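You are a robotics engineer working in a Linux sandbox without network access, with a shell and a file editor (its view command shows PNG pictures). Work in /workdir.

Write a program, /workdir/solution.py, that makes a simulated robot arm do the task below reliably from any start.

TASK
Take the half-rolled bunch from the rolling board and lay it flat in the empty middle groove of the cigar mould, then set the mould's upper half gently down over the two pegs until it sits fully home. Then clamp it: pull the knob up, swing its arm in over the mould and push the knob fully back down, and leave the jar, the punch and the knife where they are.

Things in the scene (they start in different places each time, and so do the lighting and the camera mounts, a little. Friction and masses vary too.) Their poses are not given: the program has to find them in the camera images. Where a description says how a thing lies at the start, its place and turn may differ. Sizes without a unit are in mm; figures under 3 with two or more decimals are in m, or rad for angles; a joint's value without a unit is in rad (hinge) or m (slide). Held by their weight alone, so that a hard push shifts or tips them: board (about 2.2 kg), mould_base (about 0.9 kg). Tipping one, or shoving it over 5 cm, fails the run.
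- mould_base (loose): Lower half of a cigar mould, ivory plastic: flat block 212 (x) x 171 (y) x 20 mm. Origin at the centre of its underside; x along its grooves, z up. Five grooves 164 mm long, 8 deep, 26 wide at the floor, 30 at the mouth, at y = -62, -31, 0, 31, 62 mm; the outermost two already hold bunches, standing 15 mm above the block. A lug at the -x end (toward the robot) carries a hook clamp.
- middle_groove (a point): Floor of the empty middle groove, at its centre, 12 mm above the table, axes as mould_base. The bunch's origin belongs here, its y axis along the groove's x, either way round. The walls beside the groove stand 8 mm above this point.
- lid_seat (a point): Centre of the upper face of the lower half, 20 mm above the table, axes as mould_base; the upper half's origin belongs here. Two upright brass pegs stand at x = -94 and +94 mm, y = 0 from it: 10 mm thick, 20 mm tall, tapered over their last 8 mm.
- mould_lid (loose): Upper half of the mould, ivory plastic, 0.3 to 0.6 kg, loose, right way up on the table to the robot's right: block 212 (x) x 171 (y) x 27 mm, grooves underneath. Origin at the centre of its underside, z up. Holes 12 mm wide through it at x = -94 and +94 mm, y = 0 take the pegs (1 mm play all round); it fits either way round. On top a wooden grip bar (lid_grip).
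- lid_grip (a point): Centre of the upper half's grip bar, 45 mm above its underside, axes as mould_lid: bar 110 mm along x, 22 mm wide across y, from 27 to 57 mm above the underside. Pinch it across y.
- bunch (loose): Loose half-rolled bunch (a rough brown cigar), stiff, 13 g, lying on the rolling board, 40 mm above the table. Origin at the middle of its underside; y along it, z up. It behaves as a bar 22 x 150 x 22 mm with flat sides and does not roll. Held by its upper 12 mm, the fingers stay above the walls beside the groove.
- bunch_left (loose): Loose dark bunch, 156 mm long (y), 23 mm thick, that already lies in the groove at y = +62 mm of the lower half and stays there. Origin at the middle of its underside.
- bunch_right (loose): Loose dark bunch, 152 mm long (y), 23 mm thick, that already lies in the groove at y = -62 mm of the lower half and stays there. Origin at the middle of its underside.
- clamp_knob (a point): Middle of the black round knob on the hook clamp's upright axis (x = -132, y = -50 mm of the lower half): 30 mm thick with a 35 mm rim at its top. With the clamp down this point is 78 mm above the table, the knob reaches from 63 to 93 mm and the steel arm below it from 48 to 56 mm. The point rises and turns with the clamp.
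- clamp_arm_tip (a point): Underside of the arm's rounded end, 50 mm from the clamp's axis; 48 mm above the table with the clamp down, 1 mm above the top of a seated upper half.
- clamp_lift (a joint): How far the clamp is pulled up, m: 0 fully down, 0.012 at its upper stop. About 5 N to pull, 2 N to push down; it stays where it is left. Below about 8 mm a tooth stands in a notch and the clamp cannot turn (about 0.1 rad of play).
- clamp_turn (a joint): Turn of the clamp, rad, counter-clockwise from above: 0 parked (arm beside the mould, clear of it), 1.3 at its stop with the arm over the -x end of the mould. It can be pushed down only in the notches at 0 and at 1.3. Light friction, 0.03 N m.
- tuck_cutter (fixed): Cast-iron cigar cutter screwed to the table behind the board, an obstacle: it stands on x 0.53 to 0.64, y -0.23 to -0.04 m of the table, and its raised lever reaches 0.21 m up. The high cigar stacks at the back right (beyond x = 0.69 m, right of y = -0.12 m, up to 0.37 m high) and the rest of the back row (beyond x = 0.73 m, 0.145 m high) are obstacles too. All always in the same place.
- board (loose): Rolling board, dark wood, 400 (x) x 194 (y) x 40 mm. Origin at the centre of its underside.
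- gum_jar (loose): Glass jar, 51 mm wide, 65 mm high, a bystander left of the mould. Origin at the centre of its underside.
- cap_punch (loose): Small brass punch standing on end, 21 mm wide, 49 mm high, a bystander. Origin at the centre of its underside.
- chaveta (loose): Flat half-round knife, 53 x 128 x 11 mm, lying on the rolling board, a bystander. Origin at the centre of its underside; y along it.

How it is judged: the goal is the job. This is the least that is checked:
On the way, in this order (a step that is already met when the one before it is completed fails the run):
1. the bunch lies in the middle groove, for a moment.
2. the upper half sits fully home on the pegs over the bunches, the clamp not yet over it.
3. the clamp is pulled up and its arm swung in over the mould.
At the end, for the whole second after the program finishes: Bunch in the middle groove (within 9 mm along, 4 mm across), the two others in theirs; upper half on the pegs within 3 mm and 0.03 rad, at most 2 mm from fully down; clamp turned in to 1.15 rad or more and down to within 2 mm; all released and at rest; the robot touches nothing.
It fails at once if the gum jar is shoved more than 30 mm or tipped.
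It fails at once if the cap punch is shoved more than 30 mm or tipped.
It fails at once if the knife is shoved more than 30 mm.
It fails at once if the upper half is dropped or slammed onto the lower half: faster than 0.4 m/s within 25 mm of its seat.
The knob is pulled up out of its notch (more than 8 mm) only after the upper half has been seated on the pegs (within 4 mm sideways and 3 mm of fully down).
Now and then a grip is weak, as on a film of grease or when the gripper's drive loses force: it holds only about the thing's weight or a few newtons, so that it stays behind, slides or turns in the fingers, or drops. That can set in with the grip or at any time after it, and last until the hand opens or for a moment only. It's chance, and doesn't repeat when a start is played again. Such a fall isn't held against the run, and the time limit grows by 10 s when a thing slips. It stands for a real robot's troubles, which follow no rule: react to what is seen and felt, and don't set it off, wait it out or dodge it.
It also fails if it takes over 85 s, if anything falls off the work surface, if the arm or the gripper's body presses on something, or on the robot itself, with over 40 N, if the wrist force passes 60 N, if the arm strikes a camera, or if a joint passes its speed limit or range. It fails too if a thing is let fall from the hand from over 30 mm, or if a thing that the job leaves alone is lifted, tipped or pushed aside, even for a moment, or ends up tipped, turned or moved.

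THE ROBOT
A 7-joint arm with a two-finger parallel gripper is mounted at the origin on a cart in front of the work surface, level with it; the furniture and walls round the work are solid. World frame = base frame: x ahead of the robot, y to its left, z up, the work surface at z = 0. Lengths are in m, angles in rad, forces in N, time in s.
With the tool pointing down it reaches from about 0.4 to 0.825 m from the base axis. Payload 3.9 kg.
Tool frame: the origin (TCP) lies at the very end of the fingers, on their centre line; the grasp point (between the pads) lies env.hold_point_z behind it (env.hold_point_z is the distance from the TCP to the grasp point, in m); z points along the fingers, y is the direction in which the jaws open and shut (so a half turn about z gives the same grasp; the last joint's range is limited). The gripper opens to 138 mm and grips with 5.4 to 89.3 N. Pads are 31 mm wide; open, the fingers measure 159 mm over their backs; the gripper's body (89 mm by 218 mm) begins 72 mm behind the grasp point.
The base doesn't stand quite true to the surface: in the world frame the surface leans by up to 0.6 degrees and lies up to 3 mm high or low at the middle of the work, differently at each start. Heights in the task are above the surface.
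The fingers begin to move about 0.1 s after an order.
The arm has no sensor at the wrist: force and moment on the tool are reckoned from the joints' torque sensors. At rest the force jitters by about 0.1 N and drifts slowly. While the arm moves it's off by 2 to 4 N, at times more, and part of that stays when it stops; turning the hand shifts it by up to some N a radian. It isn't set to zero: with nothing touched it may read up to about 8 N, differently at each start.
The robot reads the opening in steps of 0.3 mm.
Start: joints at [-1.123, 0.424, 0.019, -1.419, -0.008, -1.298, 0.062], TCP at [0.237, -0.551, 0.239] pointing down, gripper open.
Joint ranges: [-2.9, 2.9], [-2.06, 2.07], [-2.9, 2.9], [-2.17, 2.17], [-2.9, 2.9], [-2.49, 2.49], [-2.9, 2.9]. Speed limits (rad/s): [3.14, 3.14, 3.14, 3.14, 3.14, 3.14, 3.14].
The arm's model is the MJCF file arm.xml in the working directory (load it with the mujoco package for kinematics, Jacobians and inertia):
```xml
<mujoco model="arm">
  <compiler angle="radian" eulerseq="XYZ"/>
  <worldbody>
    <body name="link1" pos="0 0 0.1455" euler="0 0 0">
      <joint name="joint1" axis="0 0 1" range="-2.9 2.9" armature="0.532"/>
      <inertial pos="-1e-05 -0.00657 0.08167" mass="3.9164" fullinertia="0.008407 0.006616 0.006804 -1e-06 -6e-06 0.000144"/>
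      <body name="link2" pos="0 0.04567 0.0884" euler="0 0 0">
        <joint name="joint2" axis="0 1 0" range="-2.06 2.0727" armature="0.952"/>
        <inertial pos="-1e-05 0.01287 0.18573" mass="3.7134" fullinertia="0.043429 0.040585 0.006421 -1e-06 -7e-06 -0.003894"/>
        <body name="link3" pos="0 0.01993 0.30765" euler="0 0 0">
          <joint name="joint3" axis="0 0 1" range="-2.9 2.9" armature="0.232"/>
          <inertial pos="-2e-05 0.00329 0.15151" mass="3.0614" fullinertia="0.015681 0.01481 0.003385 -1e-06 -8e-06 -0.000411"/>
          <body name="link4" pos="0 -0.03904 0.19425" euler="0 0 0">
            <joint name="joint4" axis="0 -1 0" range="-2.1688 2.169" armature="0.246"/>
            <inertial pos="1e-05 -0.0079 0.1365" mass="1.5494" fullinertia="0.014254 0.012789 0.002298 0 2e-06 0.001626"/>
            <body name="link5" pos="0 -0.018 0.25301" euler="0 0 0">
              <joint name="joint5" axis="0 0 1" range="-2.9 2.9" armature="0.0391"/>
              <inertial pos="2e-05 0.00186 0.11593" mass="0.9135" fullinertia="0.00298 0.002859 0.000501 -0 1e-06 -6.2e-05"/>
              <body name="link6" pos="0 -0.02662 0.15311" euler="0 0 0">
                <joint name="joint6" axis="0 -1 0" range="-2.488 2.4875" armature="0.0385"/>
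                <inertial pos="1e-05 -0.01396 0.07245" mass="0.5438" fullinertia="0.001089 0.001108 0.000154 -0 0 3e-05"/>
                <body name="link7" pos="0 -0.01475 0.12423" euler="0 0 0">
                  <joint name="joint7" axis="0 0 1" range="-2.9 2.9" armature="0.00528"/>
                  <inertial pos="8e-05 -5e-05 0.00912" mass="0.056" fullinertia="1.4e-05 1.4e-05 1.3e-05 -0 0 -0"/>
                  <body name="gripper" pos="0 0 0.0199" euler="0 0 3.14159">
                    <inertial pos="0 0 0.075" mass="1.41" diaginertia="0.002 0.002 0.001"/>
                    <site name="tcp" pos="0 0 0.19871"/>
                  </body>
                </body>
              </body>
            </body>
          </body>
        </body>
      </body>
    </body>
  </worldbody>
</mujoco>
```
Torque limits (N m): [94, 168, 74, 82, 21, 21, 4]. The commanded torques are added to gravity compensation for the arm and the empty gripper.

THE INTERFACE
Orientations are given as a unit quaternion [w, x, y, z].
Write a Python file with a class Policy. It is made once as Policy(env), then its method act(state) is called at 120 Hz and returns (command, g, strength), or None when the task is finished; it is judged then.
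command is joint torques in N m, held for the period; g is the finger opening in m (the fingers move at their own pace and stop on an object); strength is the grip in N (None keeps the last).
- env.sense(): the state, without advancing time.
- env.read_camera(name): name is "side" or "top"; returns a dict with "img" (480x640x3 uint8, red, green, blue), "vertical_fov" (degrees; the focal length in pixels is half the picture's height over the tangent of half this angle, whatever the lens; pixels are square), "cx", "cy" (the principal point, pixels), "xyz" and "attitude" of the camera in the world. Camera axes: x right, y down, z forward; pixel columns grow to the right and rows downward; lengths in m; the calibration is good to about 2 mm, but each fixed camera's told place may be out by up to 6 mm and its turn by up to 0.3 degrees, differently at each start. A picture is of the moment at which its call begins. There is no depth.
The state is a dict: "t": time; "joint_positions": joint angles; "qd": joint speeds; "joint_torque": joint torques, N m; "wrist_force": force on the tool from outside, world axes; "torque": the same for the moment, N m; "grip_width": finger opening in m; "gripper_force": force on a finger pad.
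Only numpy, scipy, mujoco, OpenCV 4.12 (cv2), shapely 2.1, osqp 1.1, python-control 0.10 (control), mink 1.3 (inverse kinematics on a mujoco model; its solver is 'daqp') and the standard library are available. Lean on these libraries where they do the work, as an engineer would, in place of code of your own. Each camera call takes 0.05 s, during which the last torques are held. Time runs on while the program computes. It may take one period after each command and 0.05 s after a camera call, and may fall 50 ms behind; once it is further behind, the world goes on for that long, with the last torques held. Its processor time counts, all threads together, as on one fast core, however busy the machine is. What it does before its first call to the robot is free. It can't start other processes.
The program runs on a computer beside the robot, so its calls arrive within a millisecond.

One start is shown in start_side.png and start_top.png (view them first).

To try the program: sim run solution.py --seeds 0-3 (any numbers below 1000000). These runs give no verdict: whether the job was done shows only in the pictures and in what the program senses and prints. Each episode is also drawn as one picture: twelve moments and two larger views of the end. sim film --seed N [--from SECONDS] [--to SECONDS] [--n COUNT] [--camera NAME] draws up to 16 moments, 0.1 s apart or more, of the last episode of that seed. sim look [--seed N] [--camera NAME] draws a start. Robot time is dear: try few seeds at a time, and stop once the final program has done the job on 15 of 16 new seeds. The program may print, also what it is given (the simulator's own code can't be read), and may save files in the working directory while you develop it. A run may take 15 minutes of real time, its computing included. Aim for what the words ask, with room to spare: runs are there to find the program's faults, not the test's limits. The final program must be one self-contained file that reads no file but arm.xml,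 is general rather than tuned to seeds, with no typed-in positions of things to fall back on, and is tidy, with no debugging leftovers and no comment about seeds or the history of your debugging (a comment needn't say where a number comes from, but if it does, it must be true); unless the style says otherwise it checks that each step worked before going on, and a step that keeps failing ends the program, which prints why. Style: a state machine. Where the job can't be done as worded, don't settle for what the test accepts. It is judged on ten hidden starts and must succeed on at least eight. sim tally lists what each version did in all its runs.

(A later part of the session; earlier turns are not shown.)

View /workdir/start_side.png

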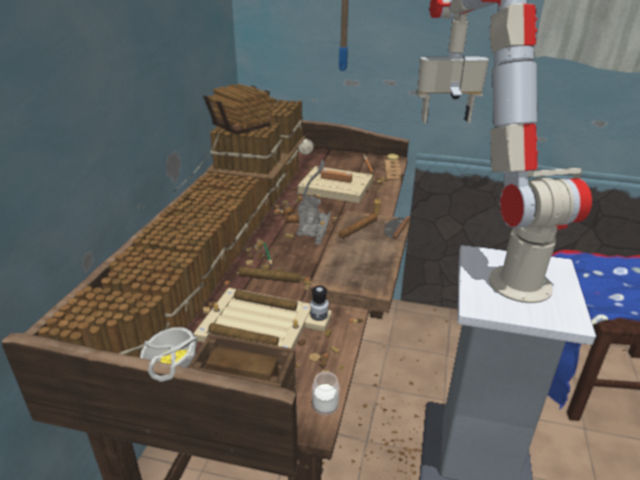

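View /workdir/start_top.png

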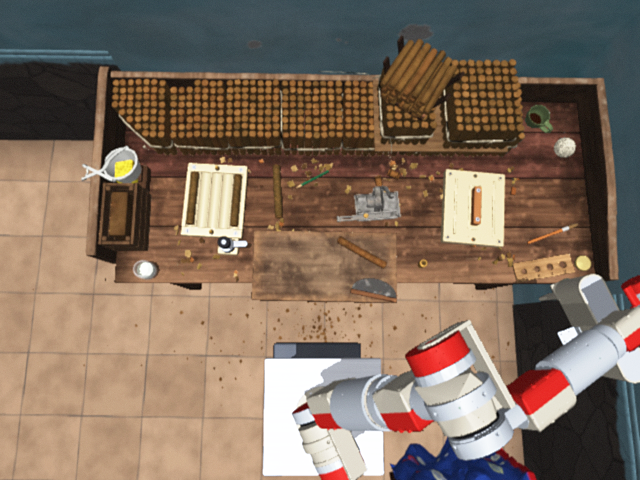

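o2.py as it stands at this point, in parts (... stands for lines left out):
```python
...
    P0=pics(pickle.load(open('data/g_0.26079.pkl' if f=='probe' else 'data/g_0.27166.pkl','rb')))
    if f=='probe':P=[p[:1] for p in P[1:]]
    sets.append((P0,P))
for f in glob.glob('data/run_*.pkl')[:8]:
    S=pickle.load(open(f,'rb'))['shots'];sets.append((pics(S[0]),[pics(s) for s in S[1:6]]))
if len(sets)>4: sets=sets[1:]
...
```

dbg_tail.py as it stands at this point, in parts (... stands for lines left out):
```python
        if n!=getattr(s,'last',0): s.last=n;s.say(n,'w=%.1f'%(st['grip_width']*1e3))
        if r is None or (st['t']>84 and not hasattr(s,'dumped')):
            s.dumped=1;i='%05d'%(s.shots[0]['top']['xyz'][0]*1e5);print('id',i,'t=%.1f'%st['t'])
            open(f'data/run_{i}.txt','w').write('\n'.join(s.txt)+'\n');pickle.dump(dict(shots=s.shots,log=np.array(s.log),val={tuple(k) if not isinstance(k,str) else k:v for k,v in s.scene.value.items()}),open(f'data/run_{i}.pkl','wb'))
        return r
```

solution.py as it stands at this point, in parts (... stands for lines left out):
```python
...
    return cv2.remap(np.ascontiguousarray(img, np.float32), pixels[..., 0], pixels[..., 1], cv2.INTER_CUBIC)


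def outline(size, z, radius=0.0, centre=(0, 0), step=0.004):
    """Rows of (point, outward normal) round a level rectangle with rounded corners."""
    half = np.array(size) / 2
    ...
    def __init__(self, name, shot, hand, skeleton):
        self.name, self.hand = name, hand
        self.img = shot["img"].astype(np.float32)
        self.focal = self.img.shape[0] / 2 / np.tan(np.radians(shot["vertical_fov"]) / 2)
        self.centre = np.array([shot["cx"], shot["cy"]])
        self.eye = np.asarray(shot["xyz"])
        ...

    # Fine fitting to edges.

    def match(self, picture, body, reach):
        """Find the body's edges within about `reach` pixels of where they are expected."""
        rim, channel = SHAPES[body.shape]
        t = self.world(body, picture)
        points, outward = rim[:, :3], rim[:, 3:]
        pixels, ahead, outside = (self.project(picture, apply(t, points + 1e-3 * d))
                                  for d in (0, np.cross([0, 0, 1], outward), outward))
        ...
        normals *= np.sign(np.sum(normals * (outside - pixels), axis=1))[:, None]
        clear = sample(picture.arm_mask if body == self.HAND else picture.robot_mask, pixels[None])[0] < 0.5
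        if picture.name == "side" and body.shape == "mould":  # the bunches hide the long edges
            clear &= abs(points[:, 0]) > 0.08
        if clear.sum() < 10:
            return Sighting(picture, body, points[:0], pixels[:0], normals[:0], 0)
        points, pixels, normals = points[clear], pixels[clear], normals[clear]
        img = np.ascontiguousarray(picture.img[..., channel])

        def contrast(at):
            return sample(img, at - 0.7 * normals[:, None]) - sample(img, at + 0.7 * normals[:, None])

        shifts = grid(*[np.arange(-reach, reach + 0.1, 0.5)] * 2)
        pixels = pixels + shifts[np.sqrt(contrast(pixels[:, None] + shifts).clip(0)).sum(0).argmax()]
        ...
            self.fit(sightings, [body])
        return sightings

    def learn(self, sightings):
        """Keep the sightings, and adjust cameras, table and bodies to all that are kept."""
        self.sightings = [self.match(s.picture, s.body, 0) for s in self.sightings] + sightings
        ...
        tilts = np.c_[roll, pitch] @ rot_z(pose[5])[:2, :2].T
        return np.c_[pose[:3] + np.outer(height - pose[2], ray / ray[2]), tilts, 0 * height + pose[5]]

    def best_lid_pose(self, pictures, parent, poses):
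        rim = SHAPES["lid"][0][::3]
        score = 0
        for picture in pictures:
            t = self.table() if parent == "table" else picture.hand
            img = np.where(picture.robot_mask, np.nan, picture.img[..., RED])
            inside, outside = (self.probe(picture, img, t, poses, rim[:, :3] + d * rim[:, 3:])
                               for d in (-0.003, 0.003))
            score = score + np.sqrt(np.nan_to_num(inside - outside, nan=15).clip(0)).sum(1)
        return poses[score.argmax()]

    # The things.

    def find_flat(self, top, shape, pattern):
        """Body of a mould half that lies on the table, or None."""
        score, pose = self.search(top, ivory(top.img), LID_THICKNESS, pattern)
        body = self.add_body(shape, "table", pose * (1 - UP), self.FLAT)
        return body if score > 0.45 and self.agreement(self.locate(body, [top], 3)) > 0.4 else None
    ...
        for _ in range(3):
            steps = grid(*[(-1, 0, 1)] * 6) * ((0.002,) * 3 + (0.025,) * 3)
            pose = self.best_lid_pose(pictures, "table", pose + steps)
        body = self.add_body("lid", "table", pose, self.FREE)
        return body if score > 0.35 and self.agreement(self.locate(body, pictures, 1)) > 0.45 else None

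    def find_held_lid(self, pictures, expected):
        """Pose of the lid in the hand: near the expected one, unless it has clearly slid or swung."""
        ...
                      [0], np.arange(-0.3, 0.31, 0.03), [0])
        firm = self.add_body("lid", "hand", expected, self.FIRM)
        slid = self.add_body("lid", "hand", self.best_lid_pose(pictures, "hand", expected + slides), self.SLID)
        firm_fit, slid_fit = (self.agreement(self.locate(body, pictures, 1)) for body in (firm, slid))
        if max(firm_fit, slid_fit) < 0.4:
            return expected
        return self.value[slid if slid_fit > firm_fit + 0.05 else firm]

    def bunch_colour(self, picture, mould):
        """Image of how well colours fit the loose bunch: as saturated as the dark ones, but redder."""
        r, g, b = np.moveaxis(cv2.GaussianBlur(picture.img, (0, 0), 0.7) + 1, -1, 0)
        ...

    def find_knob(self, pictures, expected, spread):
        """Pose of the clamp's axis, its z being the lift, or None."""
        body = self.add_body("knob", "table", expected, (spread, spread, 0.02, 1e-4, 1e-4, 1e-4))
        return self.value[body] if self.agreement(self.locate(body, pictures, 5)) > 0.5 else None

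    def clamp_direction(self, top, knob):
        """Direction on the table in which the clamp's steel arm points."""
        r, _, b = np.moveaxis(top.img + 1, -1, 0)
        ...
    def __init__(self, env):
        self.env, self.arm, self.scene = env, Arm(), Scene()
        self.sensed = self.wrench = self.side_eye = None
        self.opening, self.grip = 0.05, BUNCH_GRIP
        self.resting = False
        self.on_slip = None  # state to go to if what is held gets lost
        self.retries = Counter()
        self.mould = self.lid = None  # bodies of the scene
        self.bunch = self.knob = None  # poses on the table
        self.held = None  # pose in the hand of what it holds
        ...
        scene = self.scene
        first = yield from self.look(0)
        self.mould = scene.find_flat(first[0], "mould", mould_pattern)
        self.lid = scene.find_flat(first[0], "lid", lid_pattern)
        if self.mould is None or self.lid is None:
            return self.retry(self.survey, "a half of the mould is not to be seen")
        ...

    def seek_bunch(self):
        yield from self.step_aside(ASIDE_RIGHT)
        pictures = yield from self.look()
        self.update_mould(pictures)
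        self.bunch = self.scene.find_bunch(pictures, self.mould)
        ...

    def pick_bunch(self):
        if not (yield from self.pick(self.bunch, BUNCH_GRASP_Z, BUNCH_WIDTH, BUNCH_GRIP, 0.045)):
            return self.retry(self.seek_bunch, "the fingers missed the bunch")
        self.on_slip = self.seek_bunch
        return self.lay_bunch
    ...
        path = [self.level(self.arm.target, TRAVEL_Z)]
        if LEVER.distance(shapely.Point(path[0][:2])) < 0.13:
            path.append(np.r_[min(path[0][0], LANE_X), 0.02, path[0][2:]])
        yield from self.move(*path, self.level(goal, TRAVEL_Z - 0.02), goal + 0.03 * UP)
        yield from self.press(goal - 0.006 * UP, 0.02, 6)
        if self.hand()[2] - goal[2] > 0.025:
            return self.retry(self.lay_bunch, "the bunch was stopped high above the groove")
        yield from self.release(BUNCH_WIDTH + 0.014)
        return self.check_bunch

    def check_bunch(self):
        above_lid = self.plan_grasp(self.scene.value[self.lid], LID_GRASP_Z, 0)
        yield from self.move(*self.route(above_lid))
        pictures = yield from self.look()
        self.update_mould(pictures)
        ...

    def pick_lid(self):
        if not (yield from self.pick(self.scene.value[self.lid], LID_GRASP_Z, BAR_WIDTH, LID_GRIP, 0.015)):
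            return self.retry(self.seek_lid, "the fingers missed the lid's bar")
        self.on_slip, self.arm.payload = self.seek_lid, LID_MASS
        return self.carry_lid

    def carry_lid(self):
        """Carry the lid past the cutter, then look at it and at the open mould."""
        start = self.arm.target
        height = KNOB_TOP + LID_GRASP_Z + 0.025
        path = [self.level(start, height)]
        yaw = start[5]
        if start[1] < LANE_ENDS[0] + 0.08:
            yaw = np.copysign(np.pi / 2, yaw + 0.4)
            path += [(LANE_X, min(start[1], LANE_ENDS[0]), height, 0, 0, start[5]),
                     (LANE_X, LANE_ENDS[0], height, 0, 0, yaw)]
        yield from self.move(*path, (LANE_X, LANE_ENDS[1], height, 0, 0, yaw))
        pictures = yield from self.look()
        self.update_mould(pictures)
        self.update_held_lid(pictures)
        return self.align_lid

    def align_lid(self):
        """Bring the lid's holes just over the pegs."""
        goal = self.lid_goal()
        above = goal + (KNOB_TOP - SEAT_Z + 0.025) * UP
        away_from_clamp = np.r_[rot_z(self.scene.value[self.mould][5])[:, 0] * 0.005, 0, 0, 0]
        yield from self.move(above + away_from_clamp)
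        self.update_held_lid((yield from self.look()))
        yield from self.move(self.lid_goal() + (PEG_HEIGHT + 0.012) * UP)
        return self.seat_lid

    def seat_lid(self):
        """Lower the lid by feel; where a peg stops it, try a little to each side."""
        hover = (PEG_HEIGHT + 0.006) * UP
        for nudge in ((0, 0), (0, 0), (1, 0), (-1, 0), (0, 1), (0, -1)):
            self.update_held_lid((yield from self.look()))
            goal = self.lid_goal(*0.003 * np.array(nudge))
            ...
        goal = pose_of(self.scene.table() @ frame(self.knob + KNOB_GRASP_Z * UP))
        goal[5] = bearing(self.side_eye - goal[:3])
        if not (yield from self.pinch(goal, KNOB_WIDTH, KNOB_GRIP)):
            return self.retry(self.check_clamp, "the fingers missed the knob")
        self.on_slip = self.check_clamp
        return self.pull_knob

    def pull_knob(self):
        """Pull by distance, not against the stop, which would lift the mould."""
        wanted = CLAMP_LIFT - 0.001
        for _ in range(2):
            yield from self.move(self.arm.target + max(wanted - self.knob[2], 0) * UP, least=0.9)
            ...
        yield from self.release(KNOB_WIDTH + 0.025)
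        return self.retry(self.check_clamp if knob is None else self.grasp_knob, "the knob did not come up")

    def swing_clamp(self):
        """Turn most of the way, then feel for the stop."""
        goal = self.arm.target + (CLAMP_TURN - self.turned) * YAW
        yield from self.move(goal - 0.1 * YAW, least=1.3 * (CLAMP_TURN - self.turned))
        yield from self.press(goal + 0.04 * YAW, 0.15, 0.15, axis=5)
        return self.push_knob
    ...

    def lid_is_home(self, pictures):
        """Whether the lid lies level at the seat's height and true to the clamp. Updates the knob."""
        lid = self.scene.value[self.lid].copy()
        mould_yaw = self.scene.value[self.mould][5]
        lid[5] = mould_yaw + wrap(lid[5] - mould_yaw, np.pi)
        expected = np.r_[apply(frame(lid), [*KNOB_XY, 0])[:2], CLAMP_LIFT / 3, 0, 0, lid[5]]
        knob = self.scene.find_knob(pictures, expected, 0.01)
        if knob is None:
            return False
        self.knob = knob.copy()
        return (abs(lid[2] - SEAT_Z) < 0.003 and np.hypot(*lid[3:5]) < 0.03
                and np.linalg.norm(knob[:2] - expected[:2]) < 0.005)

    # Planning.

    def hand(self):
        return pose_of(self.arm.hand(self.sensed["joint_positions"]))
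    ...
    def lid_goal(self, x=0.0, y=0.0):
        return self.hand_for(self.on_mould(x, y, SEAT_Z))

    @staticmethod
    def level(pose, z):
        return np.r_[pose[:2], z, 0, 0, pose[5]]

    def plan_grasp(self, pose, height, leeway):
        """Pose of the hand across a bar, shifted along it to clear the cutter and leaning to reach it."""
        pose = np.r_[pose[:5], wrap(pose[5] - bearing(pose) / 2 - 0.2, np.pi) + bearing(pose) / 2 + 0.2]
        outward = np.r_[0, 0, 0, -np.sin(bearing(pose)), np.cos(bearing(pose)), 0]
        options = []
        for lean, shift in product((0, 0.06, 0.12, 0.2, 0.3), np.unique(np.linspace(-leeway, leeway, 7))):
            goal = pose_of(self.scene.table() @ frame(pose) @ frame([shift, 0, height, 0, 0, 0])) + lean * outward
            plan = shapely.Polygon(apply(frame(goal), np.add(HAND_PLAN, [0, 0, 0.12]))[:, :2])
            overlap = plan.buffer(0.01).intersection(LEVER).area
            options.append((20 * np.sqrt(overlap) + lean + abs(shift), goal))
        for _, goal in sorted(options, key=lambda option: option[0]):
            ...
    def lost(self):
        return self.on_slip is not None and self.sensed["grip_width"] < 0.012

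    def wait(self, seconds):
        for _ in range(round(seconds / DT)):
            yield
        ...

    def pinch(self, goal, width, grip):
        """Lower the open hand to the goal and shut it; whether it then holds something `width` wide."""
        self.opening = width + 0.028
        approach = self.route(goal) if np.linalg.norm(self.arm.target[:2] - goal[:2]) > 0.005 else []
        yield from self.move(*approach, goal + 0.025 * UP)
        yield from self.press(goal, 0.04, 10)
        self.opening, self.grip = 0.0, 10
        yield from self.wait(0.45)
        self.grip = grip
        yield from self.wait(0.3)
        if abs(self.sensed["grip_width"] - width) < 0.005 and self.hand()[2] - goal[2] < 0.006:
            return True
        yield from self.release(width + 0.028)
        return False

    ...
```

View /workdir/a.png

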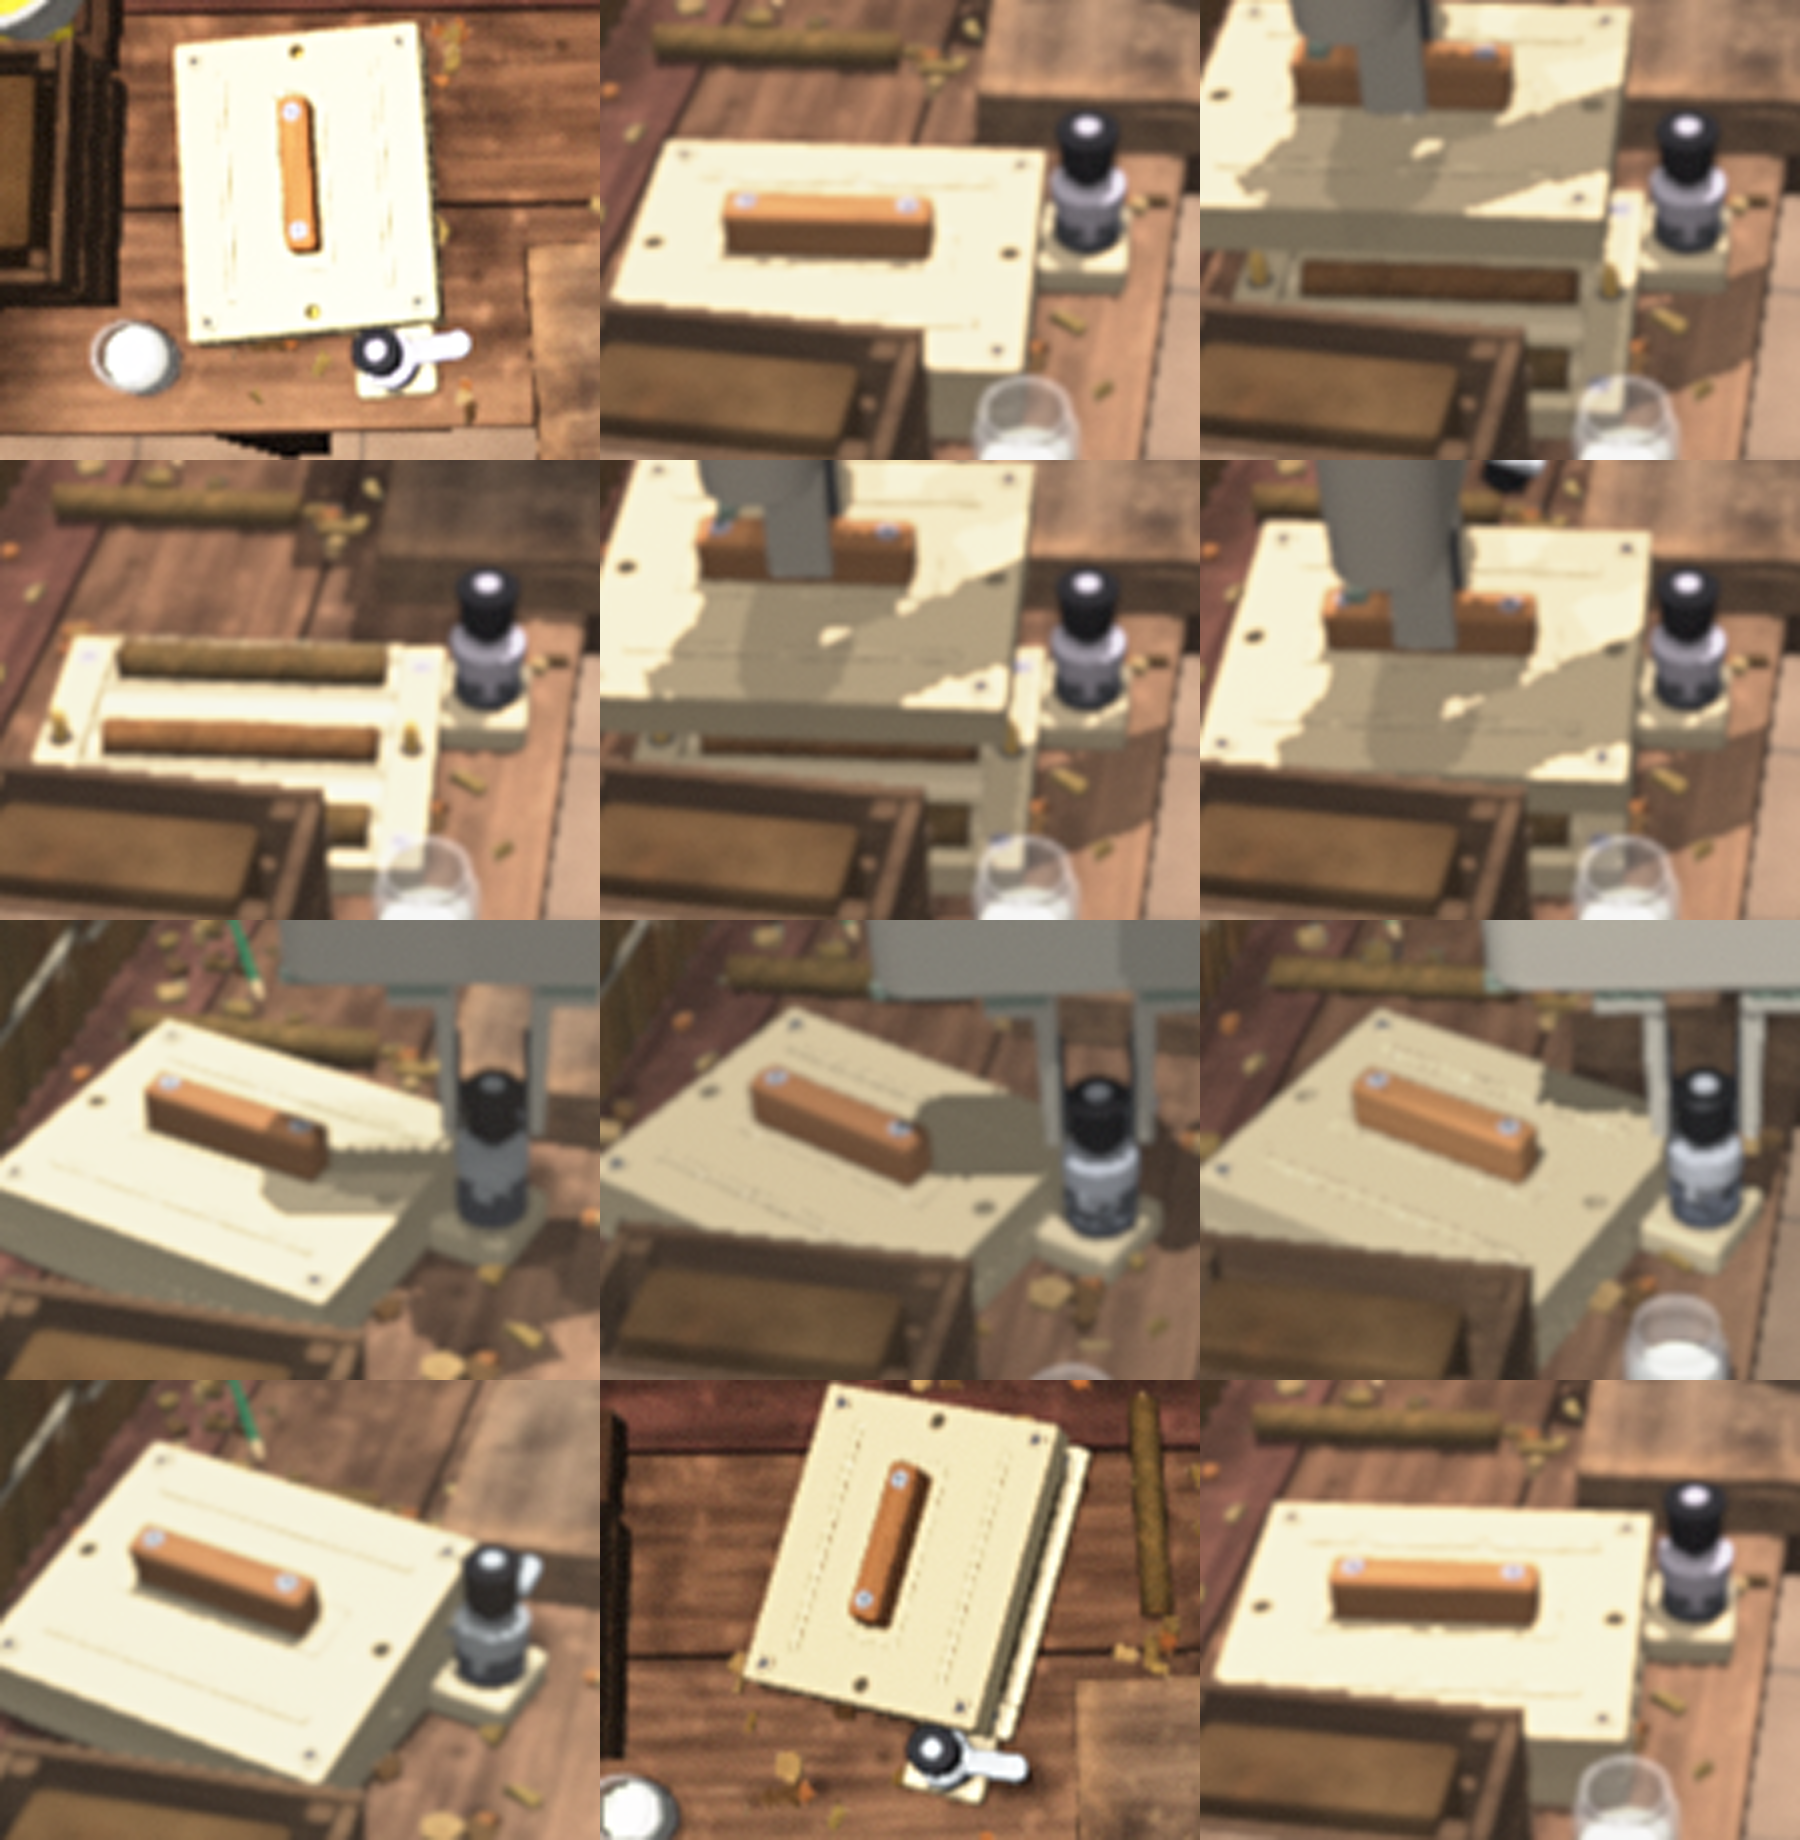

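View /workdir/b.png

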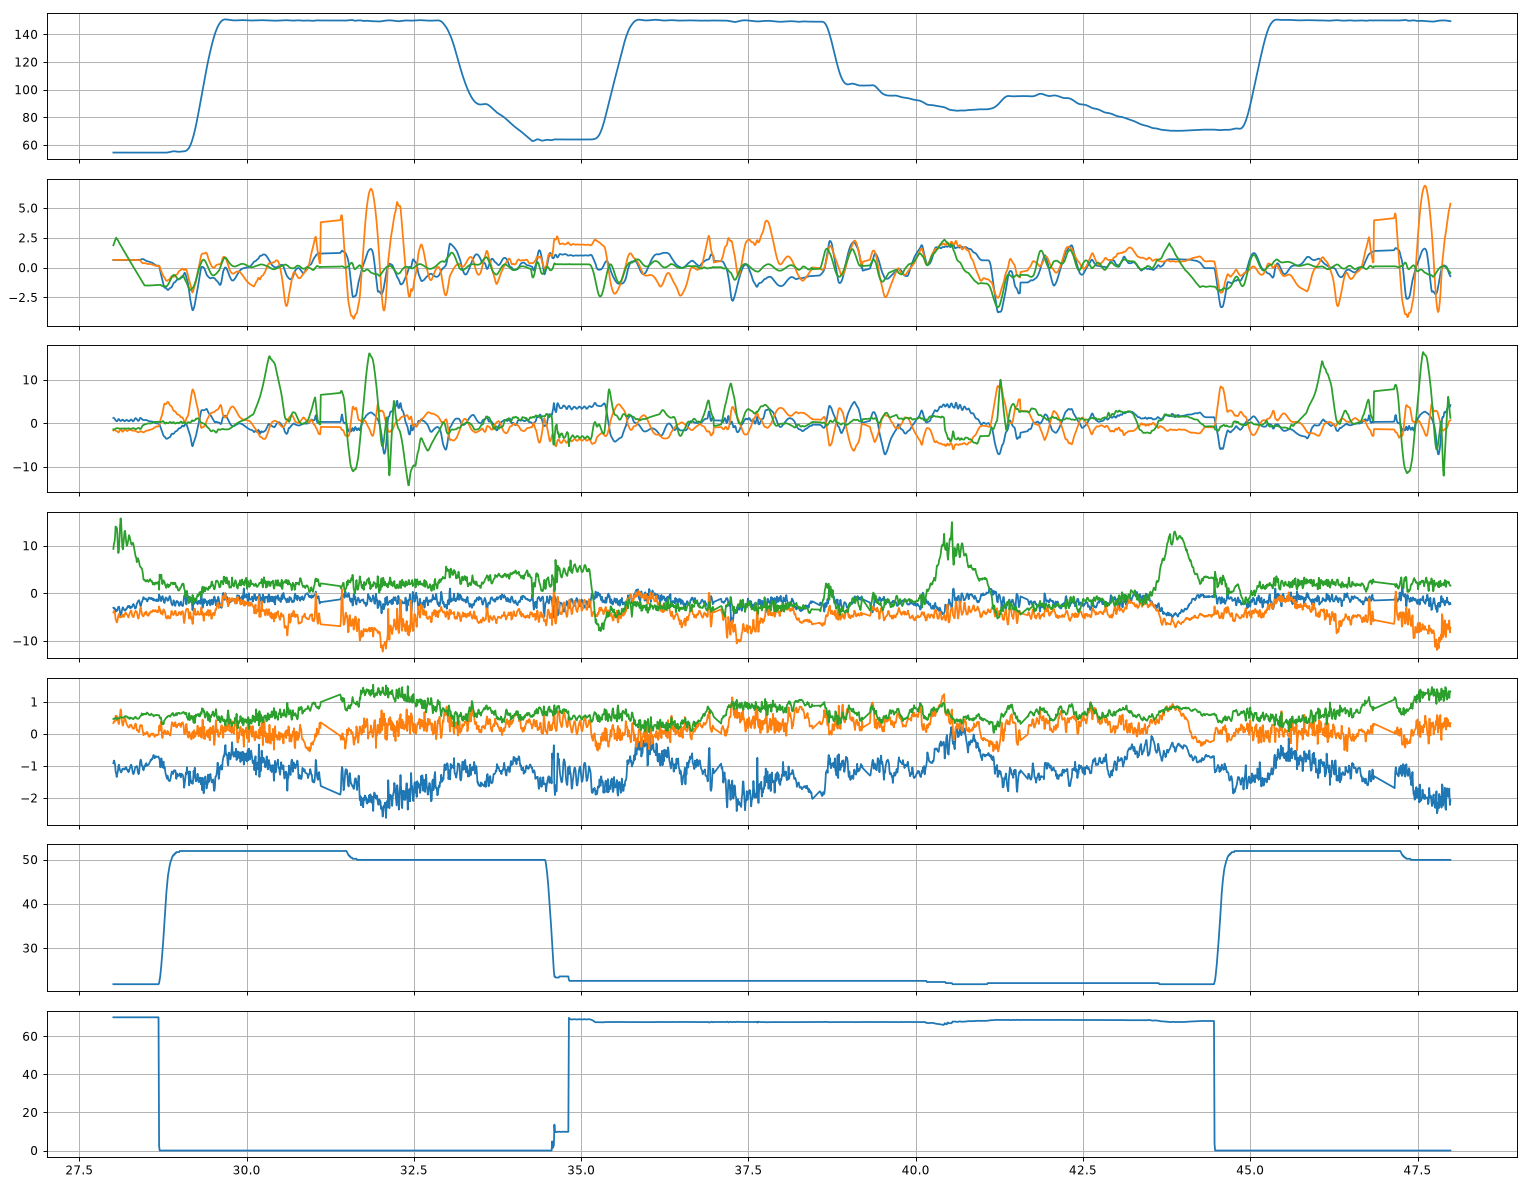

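```bash
cd /workdir; cat > o8.py <<'E'
exec(open('off.py').read())
for i in(26079,27166,24805,27054,25467):
    sc,P,D=load(i);b=[k for k in sc.value if isinstance(k,Body) and k.shape=='lid'][-1];t=sc.world(b);o=[]
    for sx in(-1,1):
        G=grid(sx*np.arange(.03,.05,.0005),np.arange(-.003,.003,.0005),np.arange(.052,.063,.0005))
        v=sum(sample(cv2.GaussianBlur(p.img[...,2]-p.img[...,0],(0,0),1),sc.project(p,apply(t,G))[None])[0] for p in P[-1]);o.append(G[v.argmax()]*1e3)
    print(o,sample(P[-1][0].img[...,2],sc.project(P[-1][0],apply(t,grid(np.arange(.028,.052,.002),[0],[.0575])))[None])[0].round())
E
python o8.py
```

```text
[array([-42.,   0.,  57.]), array([41.5,  0. , 57. ])] [ 93.  96.  93. 126. 183. 231. 242. 221. 222. 200. 149. 101.]
[array([-42. ,   0. ,  57.5]), array([41. ,  0.5, 57.5])] [ 81.  78.  76.  98. 142. 196. 210. 187. 184. 175. 143. 103.]
[array([-42.,   0.,  57.]), array([41.5,  0. , 57.5])] [ 92.  91.  93. 102. 144. 203. 231. 203. 201. 198. 165. 117.]
[array([-42.5,   0.5,  57.5]), array([41.5,  0.5, 57.5])] [124. 120. 126. 154. 211. 249. 249. 241. 252. 254. 199. 137.]
[array([-42. ,   0. ,  57.5]), array([42. ,  0. , 57.5])] [115. 112. 117. 135. 182. 226. 239. 237. 241. 249. 193. 134.]
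```

```bash
cd /workdir; python - <<'E'
s=open('solution.py').read()
def rep(a,b):
    global s
    assert s.count(a)==1,(s.count(a),a)
    s=s.replace(a,b)
def sect(a,b,new):
    global s
    i=s.index(a);j=s.index(b,i);s=s[:i]+new+s[j:]
sect('def outline(','def ivory','''def outline(size, z, channel, radius=0.0, centre=(0, 0), step=0.004):
    """Rows of (point, outward normal, colour channel) round a level rectangle with rounded corners."""
    half = np.array(size) / 2
    x, y = half - radius + 1e-6
    ring = shapely.box(-x, -y, x, y).buffer(radius).exterior
    along = np.arange(0, ring.length - step / 2, step)
    here, ahead = (shapely.get_coordinates(ring.interpolate(along + d)) for d in (0, 1e-5))
    tangent = unit(ahead - here) * (1 if ring.is_ccw else -1)
    zero = np.zeros(len(along))
    rows = np.c_[here + centre, zero + z, tangent[:, 1], -tangent[:, 0], zero, zero + channel]
    return rows if radius else rows[np.linalg.norm(abs(here) - half, axis=1) > 0.006]


def spot(centre, z, width):
    return outline((width, width), z, BLUE, width / 2, centre, 0.002)


def mould_outline():
    rim = outline(BLOCK, SEAT_Z, RED)
    at_lug = (rim[:, 3] < -0.5) & (rim[:, 1] < -0.015)
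    return rim[~at_lug]


# Bright upper faces, each in the colour channel that shows its edge best. The top of the
# gripper's body, the knob's cap and the screws in the lid's bar were measured in pictures.
RED, BLUE = 0, 2
CAP_WIDTH = 0.0125
SHAPES = {"hand": outline((0.0557, 0.218), 0.1987, BLUE, 0.0236),
          "mould": np.vstack([mould_outline(), spot(KNOB_XY, KNOB_TOP, CAP_WIDTH)]),
          "lid": np.vstack([outline(BLOCK, LID_THICKNESS, RED),
                            *(spot((x, 0), 0.0574, 0.0115) for x in (-0.042, 0.042))]),
          "knob": spot((0, 0), KNOB_TOP, CAP_WIDTH)}


''')
rep('''        rim, channel = SHAPES[body.shape]
''','''        rim = SHAPES[body.shape]
''')
rep("points, outward = rim[:, :3], rim[:, 3:]","points, outward = rim[:, :3], rim[:, 3:6]")
rep('''            clear &= abs(points[:, 0]) > 0.08
''','''            clear &= abs(points[:, 0]) > 0.08
        near = self.near_edges(picture, t, rim)
        clear &= ~near | (sample(picture.pale, (pixels + 3 * normals)[None])[0] > 0.5)
''')
rep('''        img = np.ascontiguousarray(picture.img[..., channel])

        def contrast(at):
            return sample(img, at - 0.7 * normals[:, None]) - sample(img, at + 0.7 * normals[:, None])
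''','''        channels = rim[clear, 6].astype(int)

        def contrast(at):
            inner, outer = (sample(picture.img, at + d * normals[:, None]) for d in (-0.7, 0.7))
            return (inner - outer)[np.arange(len(at)), :, channels]
''')
rep('''    def match(self''','''    @staticmethod
    def near_edges(picture, t, rim):
        """Points of a block's rim below which the camera must see its pale side, unless they are hidden."""
        view = unit(apply(np.linalg.inv(t), picture.eye) - rim[:, :3])
        return (np.sum(view * rim[:, 3:6], axis=1) > 0.5) & (rim[:, 6] == RED)

    def match(self''')
rep('''        self.focal = self.img''','''        self.pale = np.float32(self.img[..., 1] > 0.85 * self.img[..., 0])
        self.focal = self.img''')
sect('    def best_lid_pose','    # The things.','''    def best_lid_pose(self, pictures, parent, poses):
        """The one of the poses at which the lid's edges show most strongly."""
        score = 0
        for picture, channel in product(pictures, (RED, BLUE)):
            rim = SHAPES["lid"][SHAPES["lid"][:, 6] == channel][::3 if channel == RED else 2]
            t = self.table() if parent == "table" else picture.hand
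            img = np.where(picture.robot_mask, np.nan, picture.img[..., channel])
            inner, outer = (rim[:, :3] + d * rim[:, 3:6] for d in (-0.003, 0.003))
            contrast = self.probe(picture, img, t, poses, inner) - self.probe(picture, img, t, poses, outer)
            near = self.near_edges(picture, t @ frame(poses.mean(0)), rim)
            if near.any():
                contrast[:, near] *= self.probe(picture, picture.pale, t, poses, outer[near] - [0, 0, 0.006])
            score = score + np.sqrt(np.nan_to_num(contrast, nan=15).clip(0)).sum(1)
        return poses[score.argmax()]

''')
rep('''        body = self.add_body("lid", "table", pose, self.FREE)
        return body if score > 0.35 and self.agreement(self.locate(body, pictures, 1)) > 0.45 else None
''','''        level = self.add_body("lid", "table", pose * [1, 1, 1, 0, 0, 1], self.LEVEL)
        body = self.simplest(pictures, level, self.add_body("lid", "table", pose, self.FREE))
        return body if score > 0.35 else None
''')
sect('        firm_fit, slid_fit','    def bunch_colour','''        body = self.simplest(pictures, firm, slid)
        return expected if body is None else self.value[body]

''')
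rep('''    def learn(self''','''    def simplest(self, pictures, plain, other):
        """Locate two rival bodies; the plain one wins unless the other fits clearly better. None if neither fits."""
        plain_fit, other_fit = (self.agreement(self.locate(body, pictures, 1)) for body in (plain, other))
        if max(plain_fit, other_fit) < 0.42:
            return None
        return other if other_fit > plain_fit + 0.05 else plain

    def learn(self''')
rep('''    FREE = (''','''    LEVEL = (0.02, 0.02, 0.01, 0.005, 0.005, 0.2)  # about level, at any height
    FREE = (''')
sect('        body = self.add_body("knob"','    def clamp_direction','''        sideways = np.linspace(-spread, spread, 11)
        poses = expected * (1 - UP) + grid(sideways, sideways, np.arange(-0.002, 0.0145, 0.001), [0], [0], [0])
        ring = spot((0, 0), KNOB_TOP, 0.022)[::3, :3]
        score = 0
        for picture in pictures:  # a bright cap with black all round it
            img = np.log(cv2.GaussianBlur(picture.img[..., BLUE], (0, 0), 0.6) + 10)
            values = self.probe(picture, img, self.table(), poses, np.vstack([(0, 0, KNOB_TOP), ring]))
            score = score + (values[:, 0] - np.percentile(values[:, 1:], 75, axis=1)) / len(pictures)
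        body = self.add_body("knob", "table", poses[score.argmax()], (spread, spread, 0.005, 1e-4, 1e-4, 1e-4))
        self.locate(body, pictures, 0)
        return self.value[body] if score.max() > 0.3 else None

''')
rep("expected = np.r_[apply(frame(lid), [*KNOB_XY, 0])[:2], CLAMP_LIFT / 3, 0, 0, lid[5]]","expected = np.r_[apply(frame(lid), [*KNOB_XY, 0]), 0, 0, lid[5]]")
sect('        lid = self.scene.value[self.lid].copy()','        mould_yaw','''        lid = self.scene.value[self.lid].copy()
        if abs(lid[2] - SEAT_Z) > 0.0025 or np.hypot(*lid[3:5]) > 0.025:
            return False
''')
sect('        return (abs(lid[2] - SEAT_Z) < 0.003','\n    # Planning','''        return np.linalg.norm(knob[:2] - expected[:2]) < 0.005
''')
sect('        wanted = CLAMP_LIFT','    def swing_clamp','''        wanted, enough = CLAMP_LIFT - 0.0007, CLAMP_LIFT - 0.003
        for _ in range(2):
            before = self.knob[2]
            yield from self.move(self.arm.target + max(wanted - before, 0) * UP, least=0.9)
            pictures = yield from self.look()
            knob = self.scene.find_knob(pictures[1:], self.knob, 0.0005)
            if knob is not None:
                self.knob[2] = knob[2]
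            if self.knob[2] > enough:
                return self.swing_clamp
            if self.knob[2] - before < 0.004:
                break
        yield from self.release(KNOB_WIDTH + 0.025)
        return self.retry(self.check_clamp if knob is None else self.grasp_knob, "the knob was not seen to come up")

''')
rep("goal - 0.1 * YAW","goal - 0.05 * YAW")
rep('''        yield from self.move(*path, self.level(goal, TRAVEL_Z - 0.02), goal + 0.03 * UP)
        yield from self.press(goal - 0.006 * UP, 0.02, 6)
        if self.hand()[2] - goal[2] > 0.025:
            return self.retry(self.lay_bunch, "the bunch was stopped high above the groove")
''','''        yield from self.move(*path, self.level(goal, TRAVEL_Z - 0.02), goal + 0.03 * UP, least=0.7)
        yield from self.press(goal - 0.006 * UP, 0.02, 6)
        if self.hand()[2] - goal[2] > 0.012:  # it has tipped in the fingers: press it level
            yield from self.press(goal - 0.006 * UP, 0.02, 10)
''')
rep('''        self.on_slip, self.arm.payload = self.seek_lid, LID_MASS
        return self.carry_lid
''','''        self.on_slip, self.arm.payload = self.seek_lid, LID_MASS
        return self.lift_lid

    def lift_lid(self):
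        """Raise the lid a little; if it stays behind or slides, set it down and take a new grip."""
        start, grasped = self.arm.target, self.held
        yield from self.move(start + 0.015 * UP, least=0.45)
        self.update_held_lid((yield from self.look()))
        if grasped[2] - self.held[2] < 0.005 and abs(grasped[4] - self.held[4]) < 0.06 and self.grip_is_firm():
            return self.carry_lid
        yield from self.press(start, 0.02, 10)
        yield from self.release(BAR_WIDTH + 0.02)
        first_time = self.retries[self.pick_lid] == 0
        return self.retry(self.pick_lid if first_time else self.seek_lid, "the lid slides in the fingers")
''')
rep('''        height = KNOB_TOP + LID_GRASP_Z + 0.025
        path = [self.level(start, height)]''','''        path = [start + 0.02 * UP, self.level(start, TRAVEL_Z)]''')
sect("            path += [(LANE_X","        pictures = yield",'''            path += [(LANE_X, min(start[1], LANE_ENDS[0]), TRAVEL_Z, 0, 0, start[5]),
                     (LANE_X, LANE_ENDS[0], TRAVEL_Z, 0, 0, yaw)]
        yield from self.move(*path, (LANE_X, LANE_ENDS[1], TRAVEL_Z, 0, 0, yaw))
''')
rep('''        self.update_held_lid(pictures)
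        return self.align_lid
''','''        self.update_held_lid(pictures)
        if start[1] > LANE_ENDS[1] and not self.bunch_in_groove(pictures):
            return self.retry(self.return_lid, "the lid has knocked the bunch out of its groove")
        return self.align_lid

    def return_lid(self):
        """Put the lid back where it was found."""
        self.lid = self.lid_at_start
        goal = self.hand_for(self.scene.value[self.lid])
        yaw = np.copysign(np.pi / 2, self.arm.target[5])
        yield from self.move(*((LANE_X, y, TRAVEL_Z, 0, 0, yaw) for y in LANE_ENDS[::-1]),
                             (LANE_X, min(goal[1], LANE_ENDS[0]), TRAVEL_Z, 0, 0, goal[5]),
                             self.level(goal, TRAVEL_Z), goal + 0.015 * UP)
        yield from self.press(goal - 0.005 * UP, 0.02, 8)
        yield from self.release(BAR_WIDTH + 0.03)
        return self.seek_bunch
''')
rep("self.lid = scene.find_flat(first[0], \"lid\"","self.lid = self.lid_at_start = scene.find_flat(first[0], \"lid\"")
rep("self.mould = self.lid = None","self.mould = self.lid = self.lid_at_start = None")
rep('''    def wait(self''','''    def grip_is_firm(self):
        return self.sensed["gripper_force"] > 0.5 * self.grip

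    def wait(self''')
sect('        self.opening = width + 0.028','        self.opening, self.grip = 0.0','''        self.opening = width + 0.018
        if np.linalg.norm(self.arm.target[:3] - goal[:3]) > 0.02:
            yield from self.move(*self.route(goal), goal + max(0.025, BOARD_Z + 0.012 - goal[2]) * UP)
        yield from self.press(goal, 0.04, 10)
''')
rep('''        if abs(self.sensed["grip_width"] - width) < 0.005 and self.hand()[2] - goal[2] < 0.006:
            return True
        yield from self.release(width + 0.028)''','''        deep = self.hand()[2] - goal[2] < 0.006
        if deep and abs(self.sensed["grip_width"] - width) < 0.005 and self.grip_is_firm():
            return True
        yield from self.release(width + 0.018)''')
rep('''        yield from self.press(goal, 0.04, 10)
''','''            yield from self.press(goal, 0.04, 10)
        else:
            yield from self.move(goal, least=0.6)
''')
rep('''        options = []
''','''        obstacles = LEVER
        if pose[2] + height < 0.02:  # this low, the gripper's body could meet the knob
            obstacles = LEVER | shapely.Point(self.on_mould(*KNOB_XY, 0)[:2]).buffer(0.02)
        options = []
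''')
rep("intersection(LEVER)","intersection(obstacles)")
rep("to clear the cutter and leaning","to clear obstacles and leaning")
rep('"the fingers missed the bunch"','"no firm grip on the bunch"');rep('''"the fingers missed the lid's bar"''','"no firm grip on the lid"');rep('"the fingers missed the knob"','"no firm grip on the knob"')
open('solution.py','w').write(s)
E
cat > o9.py <<'E'
exec(open('off.py').read())
np.set_printoptions(precision=1)
import sys
for i in sys.argv[1:] or [f[9:14] for f in sorted(glob.glob('data/run_*.pkl'))]:
    sc,P,D=load(i);T=np.array([s['st']['t'] for s in D['shots']]);print('==',i)
    m=[b for b in sc.value if isinstance(b,Body) and b.shape=='mould'][0];rel=lambda v:None if v is None else pose_of(np.linalg.inv(frame(sc.value[m]))@frame(v))*1e3
    s2=Scene();mm=s2.find_flat(P[0][0],'mould',mould_pattern);ll=s2.find_flat(P[0][0],'lid',lid_pattern);s2.learn([s2.match(p,s2.HAND,7) for pp in P[1:5] for p in pp])
    for b in(mm,ll):s2.locate(b,P[0][:1],6)
    s2.learn([s2.match(p,b,4) for p in P[0] for b in(mm,ll)]);s2.learn([]);print('calib change',(pose_of(s2.world(mm))-pose_of(sc.world(m)))*1e3)
    prev=''
    for l in open(f'data/run_{i}.txt'):
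        w=l.split();p=P[np.argmin(abs(T-float(w[0])))]
        if w[1]=='find_lid':
            b=sc.find_lid(p);k=sc.find_knob(p,pose_of(frame(sc.value[m])@frame([*KNOB_XY,0,0,0,0])),.01);print(w[0],'lid',b and rel(sc.value[b]),'knob',k is not None and rel(k)[:3])
        elif w[1]=='find_knob' and prev!='find_lid': print(w[0],'   in hand',rel(sc.find_knob(p[1:],k,.0005)))
        elif w[1]=='held': print(w[0],'      held',sc.find_held_lid(p,np.array([0,0,-.032,0,0,0]))*1e3)
        if w[1]!='agreement':prev=w[1]
E
python o9.py
```

```text
== 23719
calib change [ 0.2  0.2  0.3 -0.6 -0.6  0.1]
22.9       held [ -0.8  -0.1 -32.1   2.2  -2.    0.1]
24.9       held [ -0.2  -0.1 -33.4   1.   -0.7  -0.4]
25.7       held [ -0.5   0.4 -32.9  -0.1  -1.3  -2. ]
31.1 lid [ 0.4  0.2 20.7  5.1 -4.8  4.2] knob [-132.1  -50.1    0.3]
37.0       held [ -0.5  -0.4 -29.4  -0.    3.3   0.1]
38.5       held [  2.    0.3 -49.5  -2.4  11.3  -1.1]
39.2       held [ -1.4  -0.5 -30.9  -0.5  15.9   1.6]
41.6       held [ -0.1  -0.4 -35.1   0.6   8.1   3.3]
46.9 lid [-0.7 -4.5 20.5  3.4 -5.1  0.9] knob [-133.1  -54.5    0.3]
52.7       held [ -0.7  -0.4 -30.2  -0.9   4.1   0. ]
54.2       held [  1.6   0.3 -45.9  -3.3   7.8  -0.1]
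54.9       held [ -1.2  -0.4 -31.1   0.4  11.4   1. ]
57.7       held [ -0.2  -0.2 -35.5  -0.8   7.1   1.8]
63.0 lid [-1.3 -6.  20.5  3.5 -5.6 -0.4] knob [-133.7  -56.1    0.6]
68.8       held [ -0.8  -0.4 -30.6  -1.8   4.2   0.3]
70.3       held [  1.4   0.3 -45.5  -3.    9.7   0.2]
71.1       held [  2.2   0.3 -44.1  -2.7  -6.6  -1. ]
73.4       held [  2.7   0.2 -43.6  -2.6 -23.5   2. ]
78.7 lid [ -1.9  -9.3  23.7 -26.7  -6.9  -2.7] knob [-135.6  -59.3    0. ]
== 24414
calib change [ 0.   0.2 -0.2 -0.2 -1.5  0.8]
24.2       held [ -0.3   0.4 -33.    0.3  -8.5   1.6]
26.6       held [ -0.7  -0.5 -32.8   1.8  -3.5   1. ]
27.5       held [ -0.7  -0.4 -32.9   1.8  -5.5   0.7]
33.2 lid [-0.3  0.4 20.7  5.7 -1.9  0.6] knob [-131.8  -50.2    0.2]
38.1    in hand [-132.5  -50.8   11.1    0.    -0.     0. ]
44.8 lid [-0.7  0.4 20.7  6.3 -2.1  1.5] knob [-132.2  -50.4    0.2]
== 24805
calib change [-0.2  0.6  0.2 -0.4 -0.3  0.4]
23.8       held [ -0.4  -0.3 -32.3  -0.5  -1.8   0.2]
25.9       held [  0.1  -0.3 -32.4   0.7  -1.9   0.5]
26.8       held [  0.1  -0.2 -32.1   1.4  -0.9  -0.6]
32.3 lid [ 0.2 -1.2 20.4  0.5 -2.5  1.4] knob [-131.9  -49.9    0.3]
37.2    in hand [-132.1  -50.4   10.2   -0.     0.     0. ]
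44.0 lid [-0.2 -1.1 20.5  0.7 -2.5  6.7] knob [-132.2  -50.5    0.7]
== 25467
calib change [ 0.1  0.2  0.2 -0.4 -0.4  0.2]
21.0       held [  0.   0. -32.   0.   0.   0.]
23.5 lid [  -57.7  -285.8    40.2     0.1    -2.7 -1411.6] knob [-131.9  -50.     0.5]
28.5       held [ -0.1   0.2 -31.7   0.5  -0.6  -0.6]
30.6       held [  0.5   0.2 -31.2   3.3  -5.1  -1.6]
31.5       held [  0.4   0.2 -31.6   2.   -4.9  -2.2]
37.1 lid [-0.1 -0.7 20.1  0.4 -0.9  3.8] knob [-131.9  -50.     0.5]
41.9    in hand [-132.3  -50.    10.8    0.    -0.    -0. ]
48.7 lid [-0.3 -0.6 20.   0.4 -0.9  6.5] knob [-132.1  -50.4    0.4]
== 25525
calib change [ 0.   0.2  0.4 -0.   0.1  0.4]
23.1       held [ -1.3  -0.4 -32.3   0.2   2.2   1. ]
25.2       held [   5.3    0.2  -59.3   -1.  -132.4    2. ]
28.5 lid [  -2.9    6.8   38.9 -232.3   -1.5   -2.2] knob [-128.9  -49.3    0.5]
34.8       held [  0.9   0.2 -31.5   0.4  -0.3  -0.4]
36.2       held [  1.2   0.1 -31.9   2.7  -2.1   0.9]
37.0       held [  1.1   0.2 -31.8   0.8  -0.1  -0. ]
42.6 lid [ 2.4  0.1 20.4 -1.3 -2.   3.6] knob [-128.9  -49.3    0.6]
47.3    in hand [-129.   -49.8   10.1    0.     0.     0. ]
49.6 lid [ 2.2 -0.1 20.4 -1.2 -1.9  5.7] knob [-129.1  -49.7   10.7]
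54.4    in hand [-129.1  -49.2   10.2    0.    -0.     0. ]
56.7 lid [ 2.2 -0.1 20.5 -1.2 -1.8  5.6] knob [-129.   -49.7   10.3]
61.4    in hand [-129.1  -49.5   10.3    0.     0.     0. ]
67.8 lid [ 2.6  0.1 20.5 -1.2 -1.9  4.4] knob [-128.7  -49.5    7.3]
72.5    in hand [-128.9  -50.    10.2    0.    -0.     0. ]
74.8 lid [ 2.1 -0.2 20.5 -1.1 -2.1  6.8] knob [-129.   -50.1   10.6]
79.5    in hand [-128.9  -50.1    9.9    0.    -0.     0. ]
81.9 lid [ 2.1 -0.2 20.5 -1.  -2.   6.5] knob [-129.   -50.1   10.4]
== 26079
calib change [-0.1  0.4  0.3 -0.6 -0.9  0.6]
23.7       held [ -0.6  -0.3 -32.   -1.7  -3.3  -0.6]
26.1       held [ -0.3  -0.3 -32.4   0.8  -1.2   0.3]
27.0       held [ -0.3  -0.2 -32.3   0.6  -2.1  -0.5]
32.3 lid [ 1.3  3.6 20.4  2.1 -2.7  2.6] knob [-130.8  -47.6    0.5]
37.2    in hand [-131.2  -47.4   10.7    0.    -0.    -0. ]
43.5 lid [ 0.9  3.3 20.5  2.2 -1.4  7.6] knob [-131.1  -48.6    0.3]
== 27054
calib change [-0.2  0.5  0.3 -0.7 -0.5  0.4]
23.6       held [  0.4   0.  -32.    0.    0.2   0.2]
26.0       held [  1.1  -0.1 -31.6  -0.   -3.8  -0.1]
26.9       held [  1.3  -0.1 -31.6   0.   -4.2  -1.4]
32.6 lid [ 0.6 -0.  20.2  2.6 -3.2  1.6] knob [-132.   -49.9    0.4]
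37.5    in hand [-132.8  -50.6   10.6    0.    -0.     0. ]
44.4 lid [ 0.4 -0.2 20.2  3.2 -3.3  1.4] knob [-132.1  -50.1    0.4]
== 27166
calib change [-0.1  0.2  0.2 -0.5 -0.6  0.2]
23.4       held [  0.9   0.1 -32.9  -0.3   2.4   1.2]
25.4       held [  0.5   0.1 -33.1   1.1   2.7   0.4]
26.2       held [  0.7   0.  -33.1  -0.6   4.9  -0.2]
31.6 lid [-0.3 -0.4 20.   0.7 -1.3 -2.4] knob [-131.9  -50.2    0.2]
36.4    in hand [-132.9  -50.3   10.8   -0.    -0.    -0. ]
43.2 lid [-0.5  0.3 20.   1.3 -0.3  7.4] knob [-131.5  -50.8    0.1]
```

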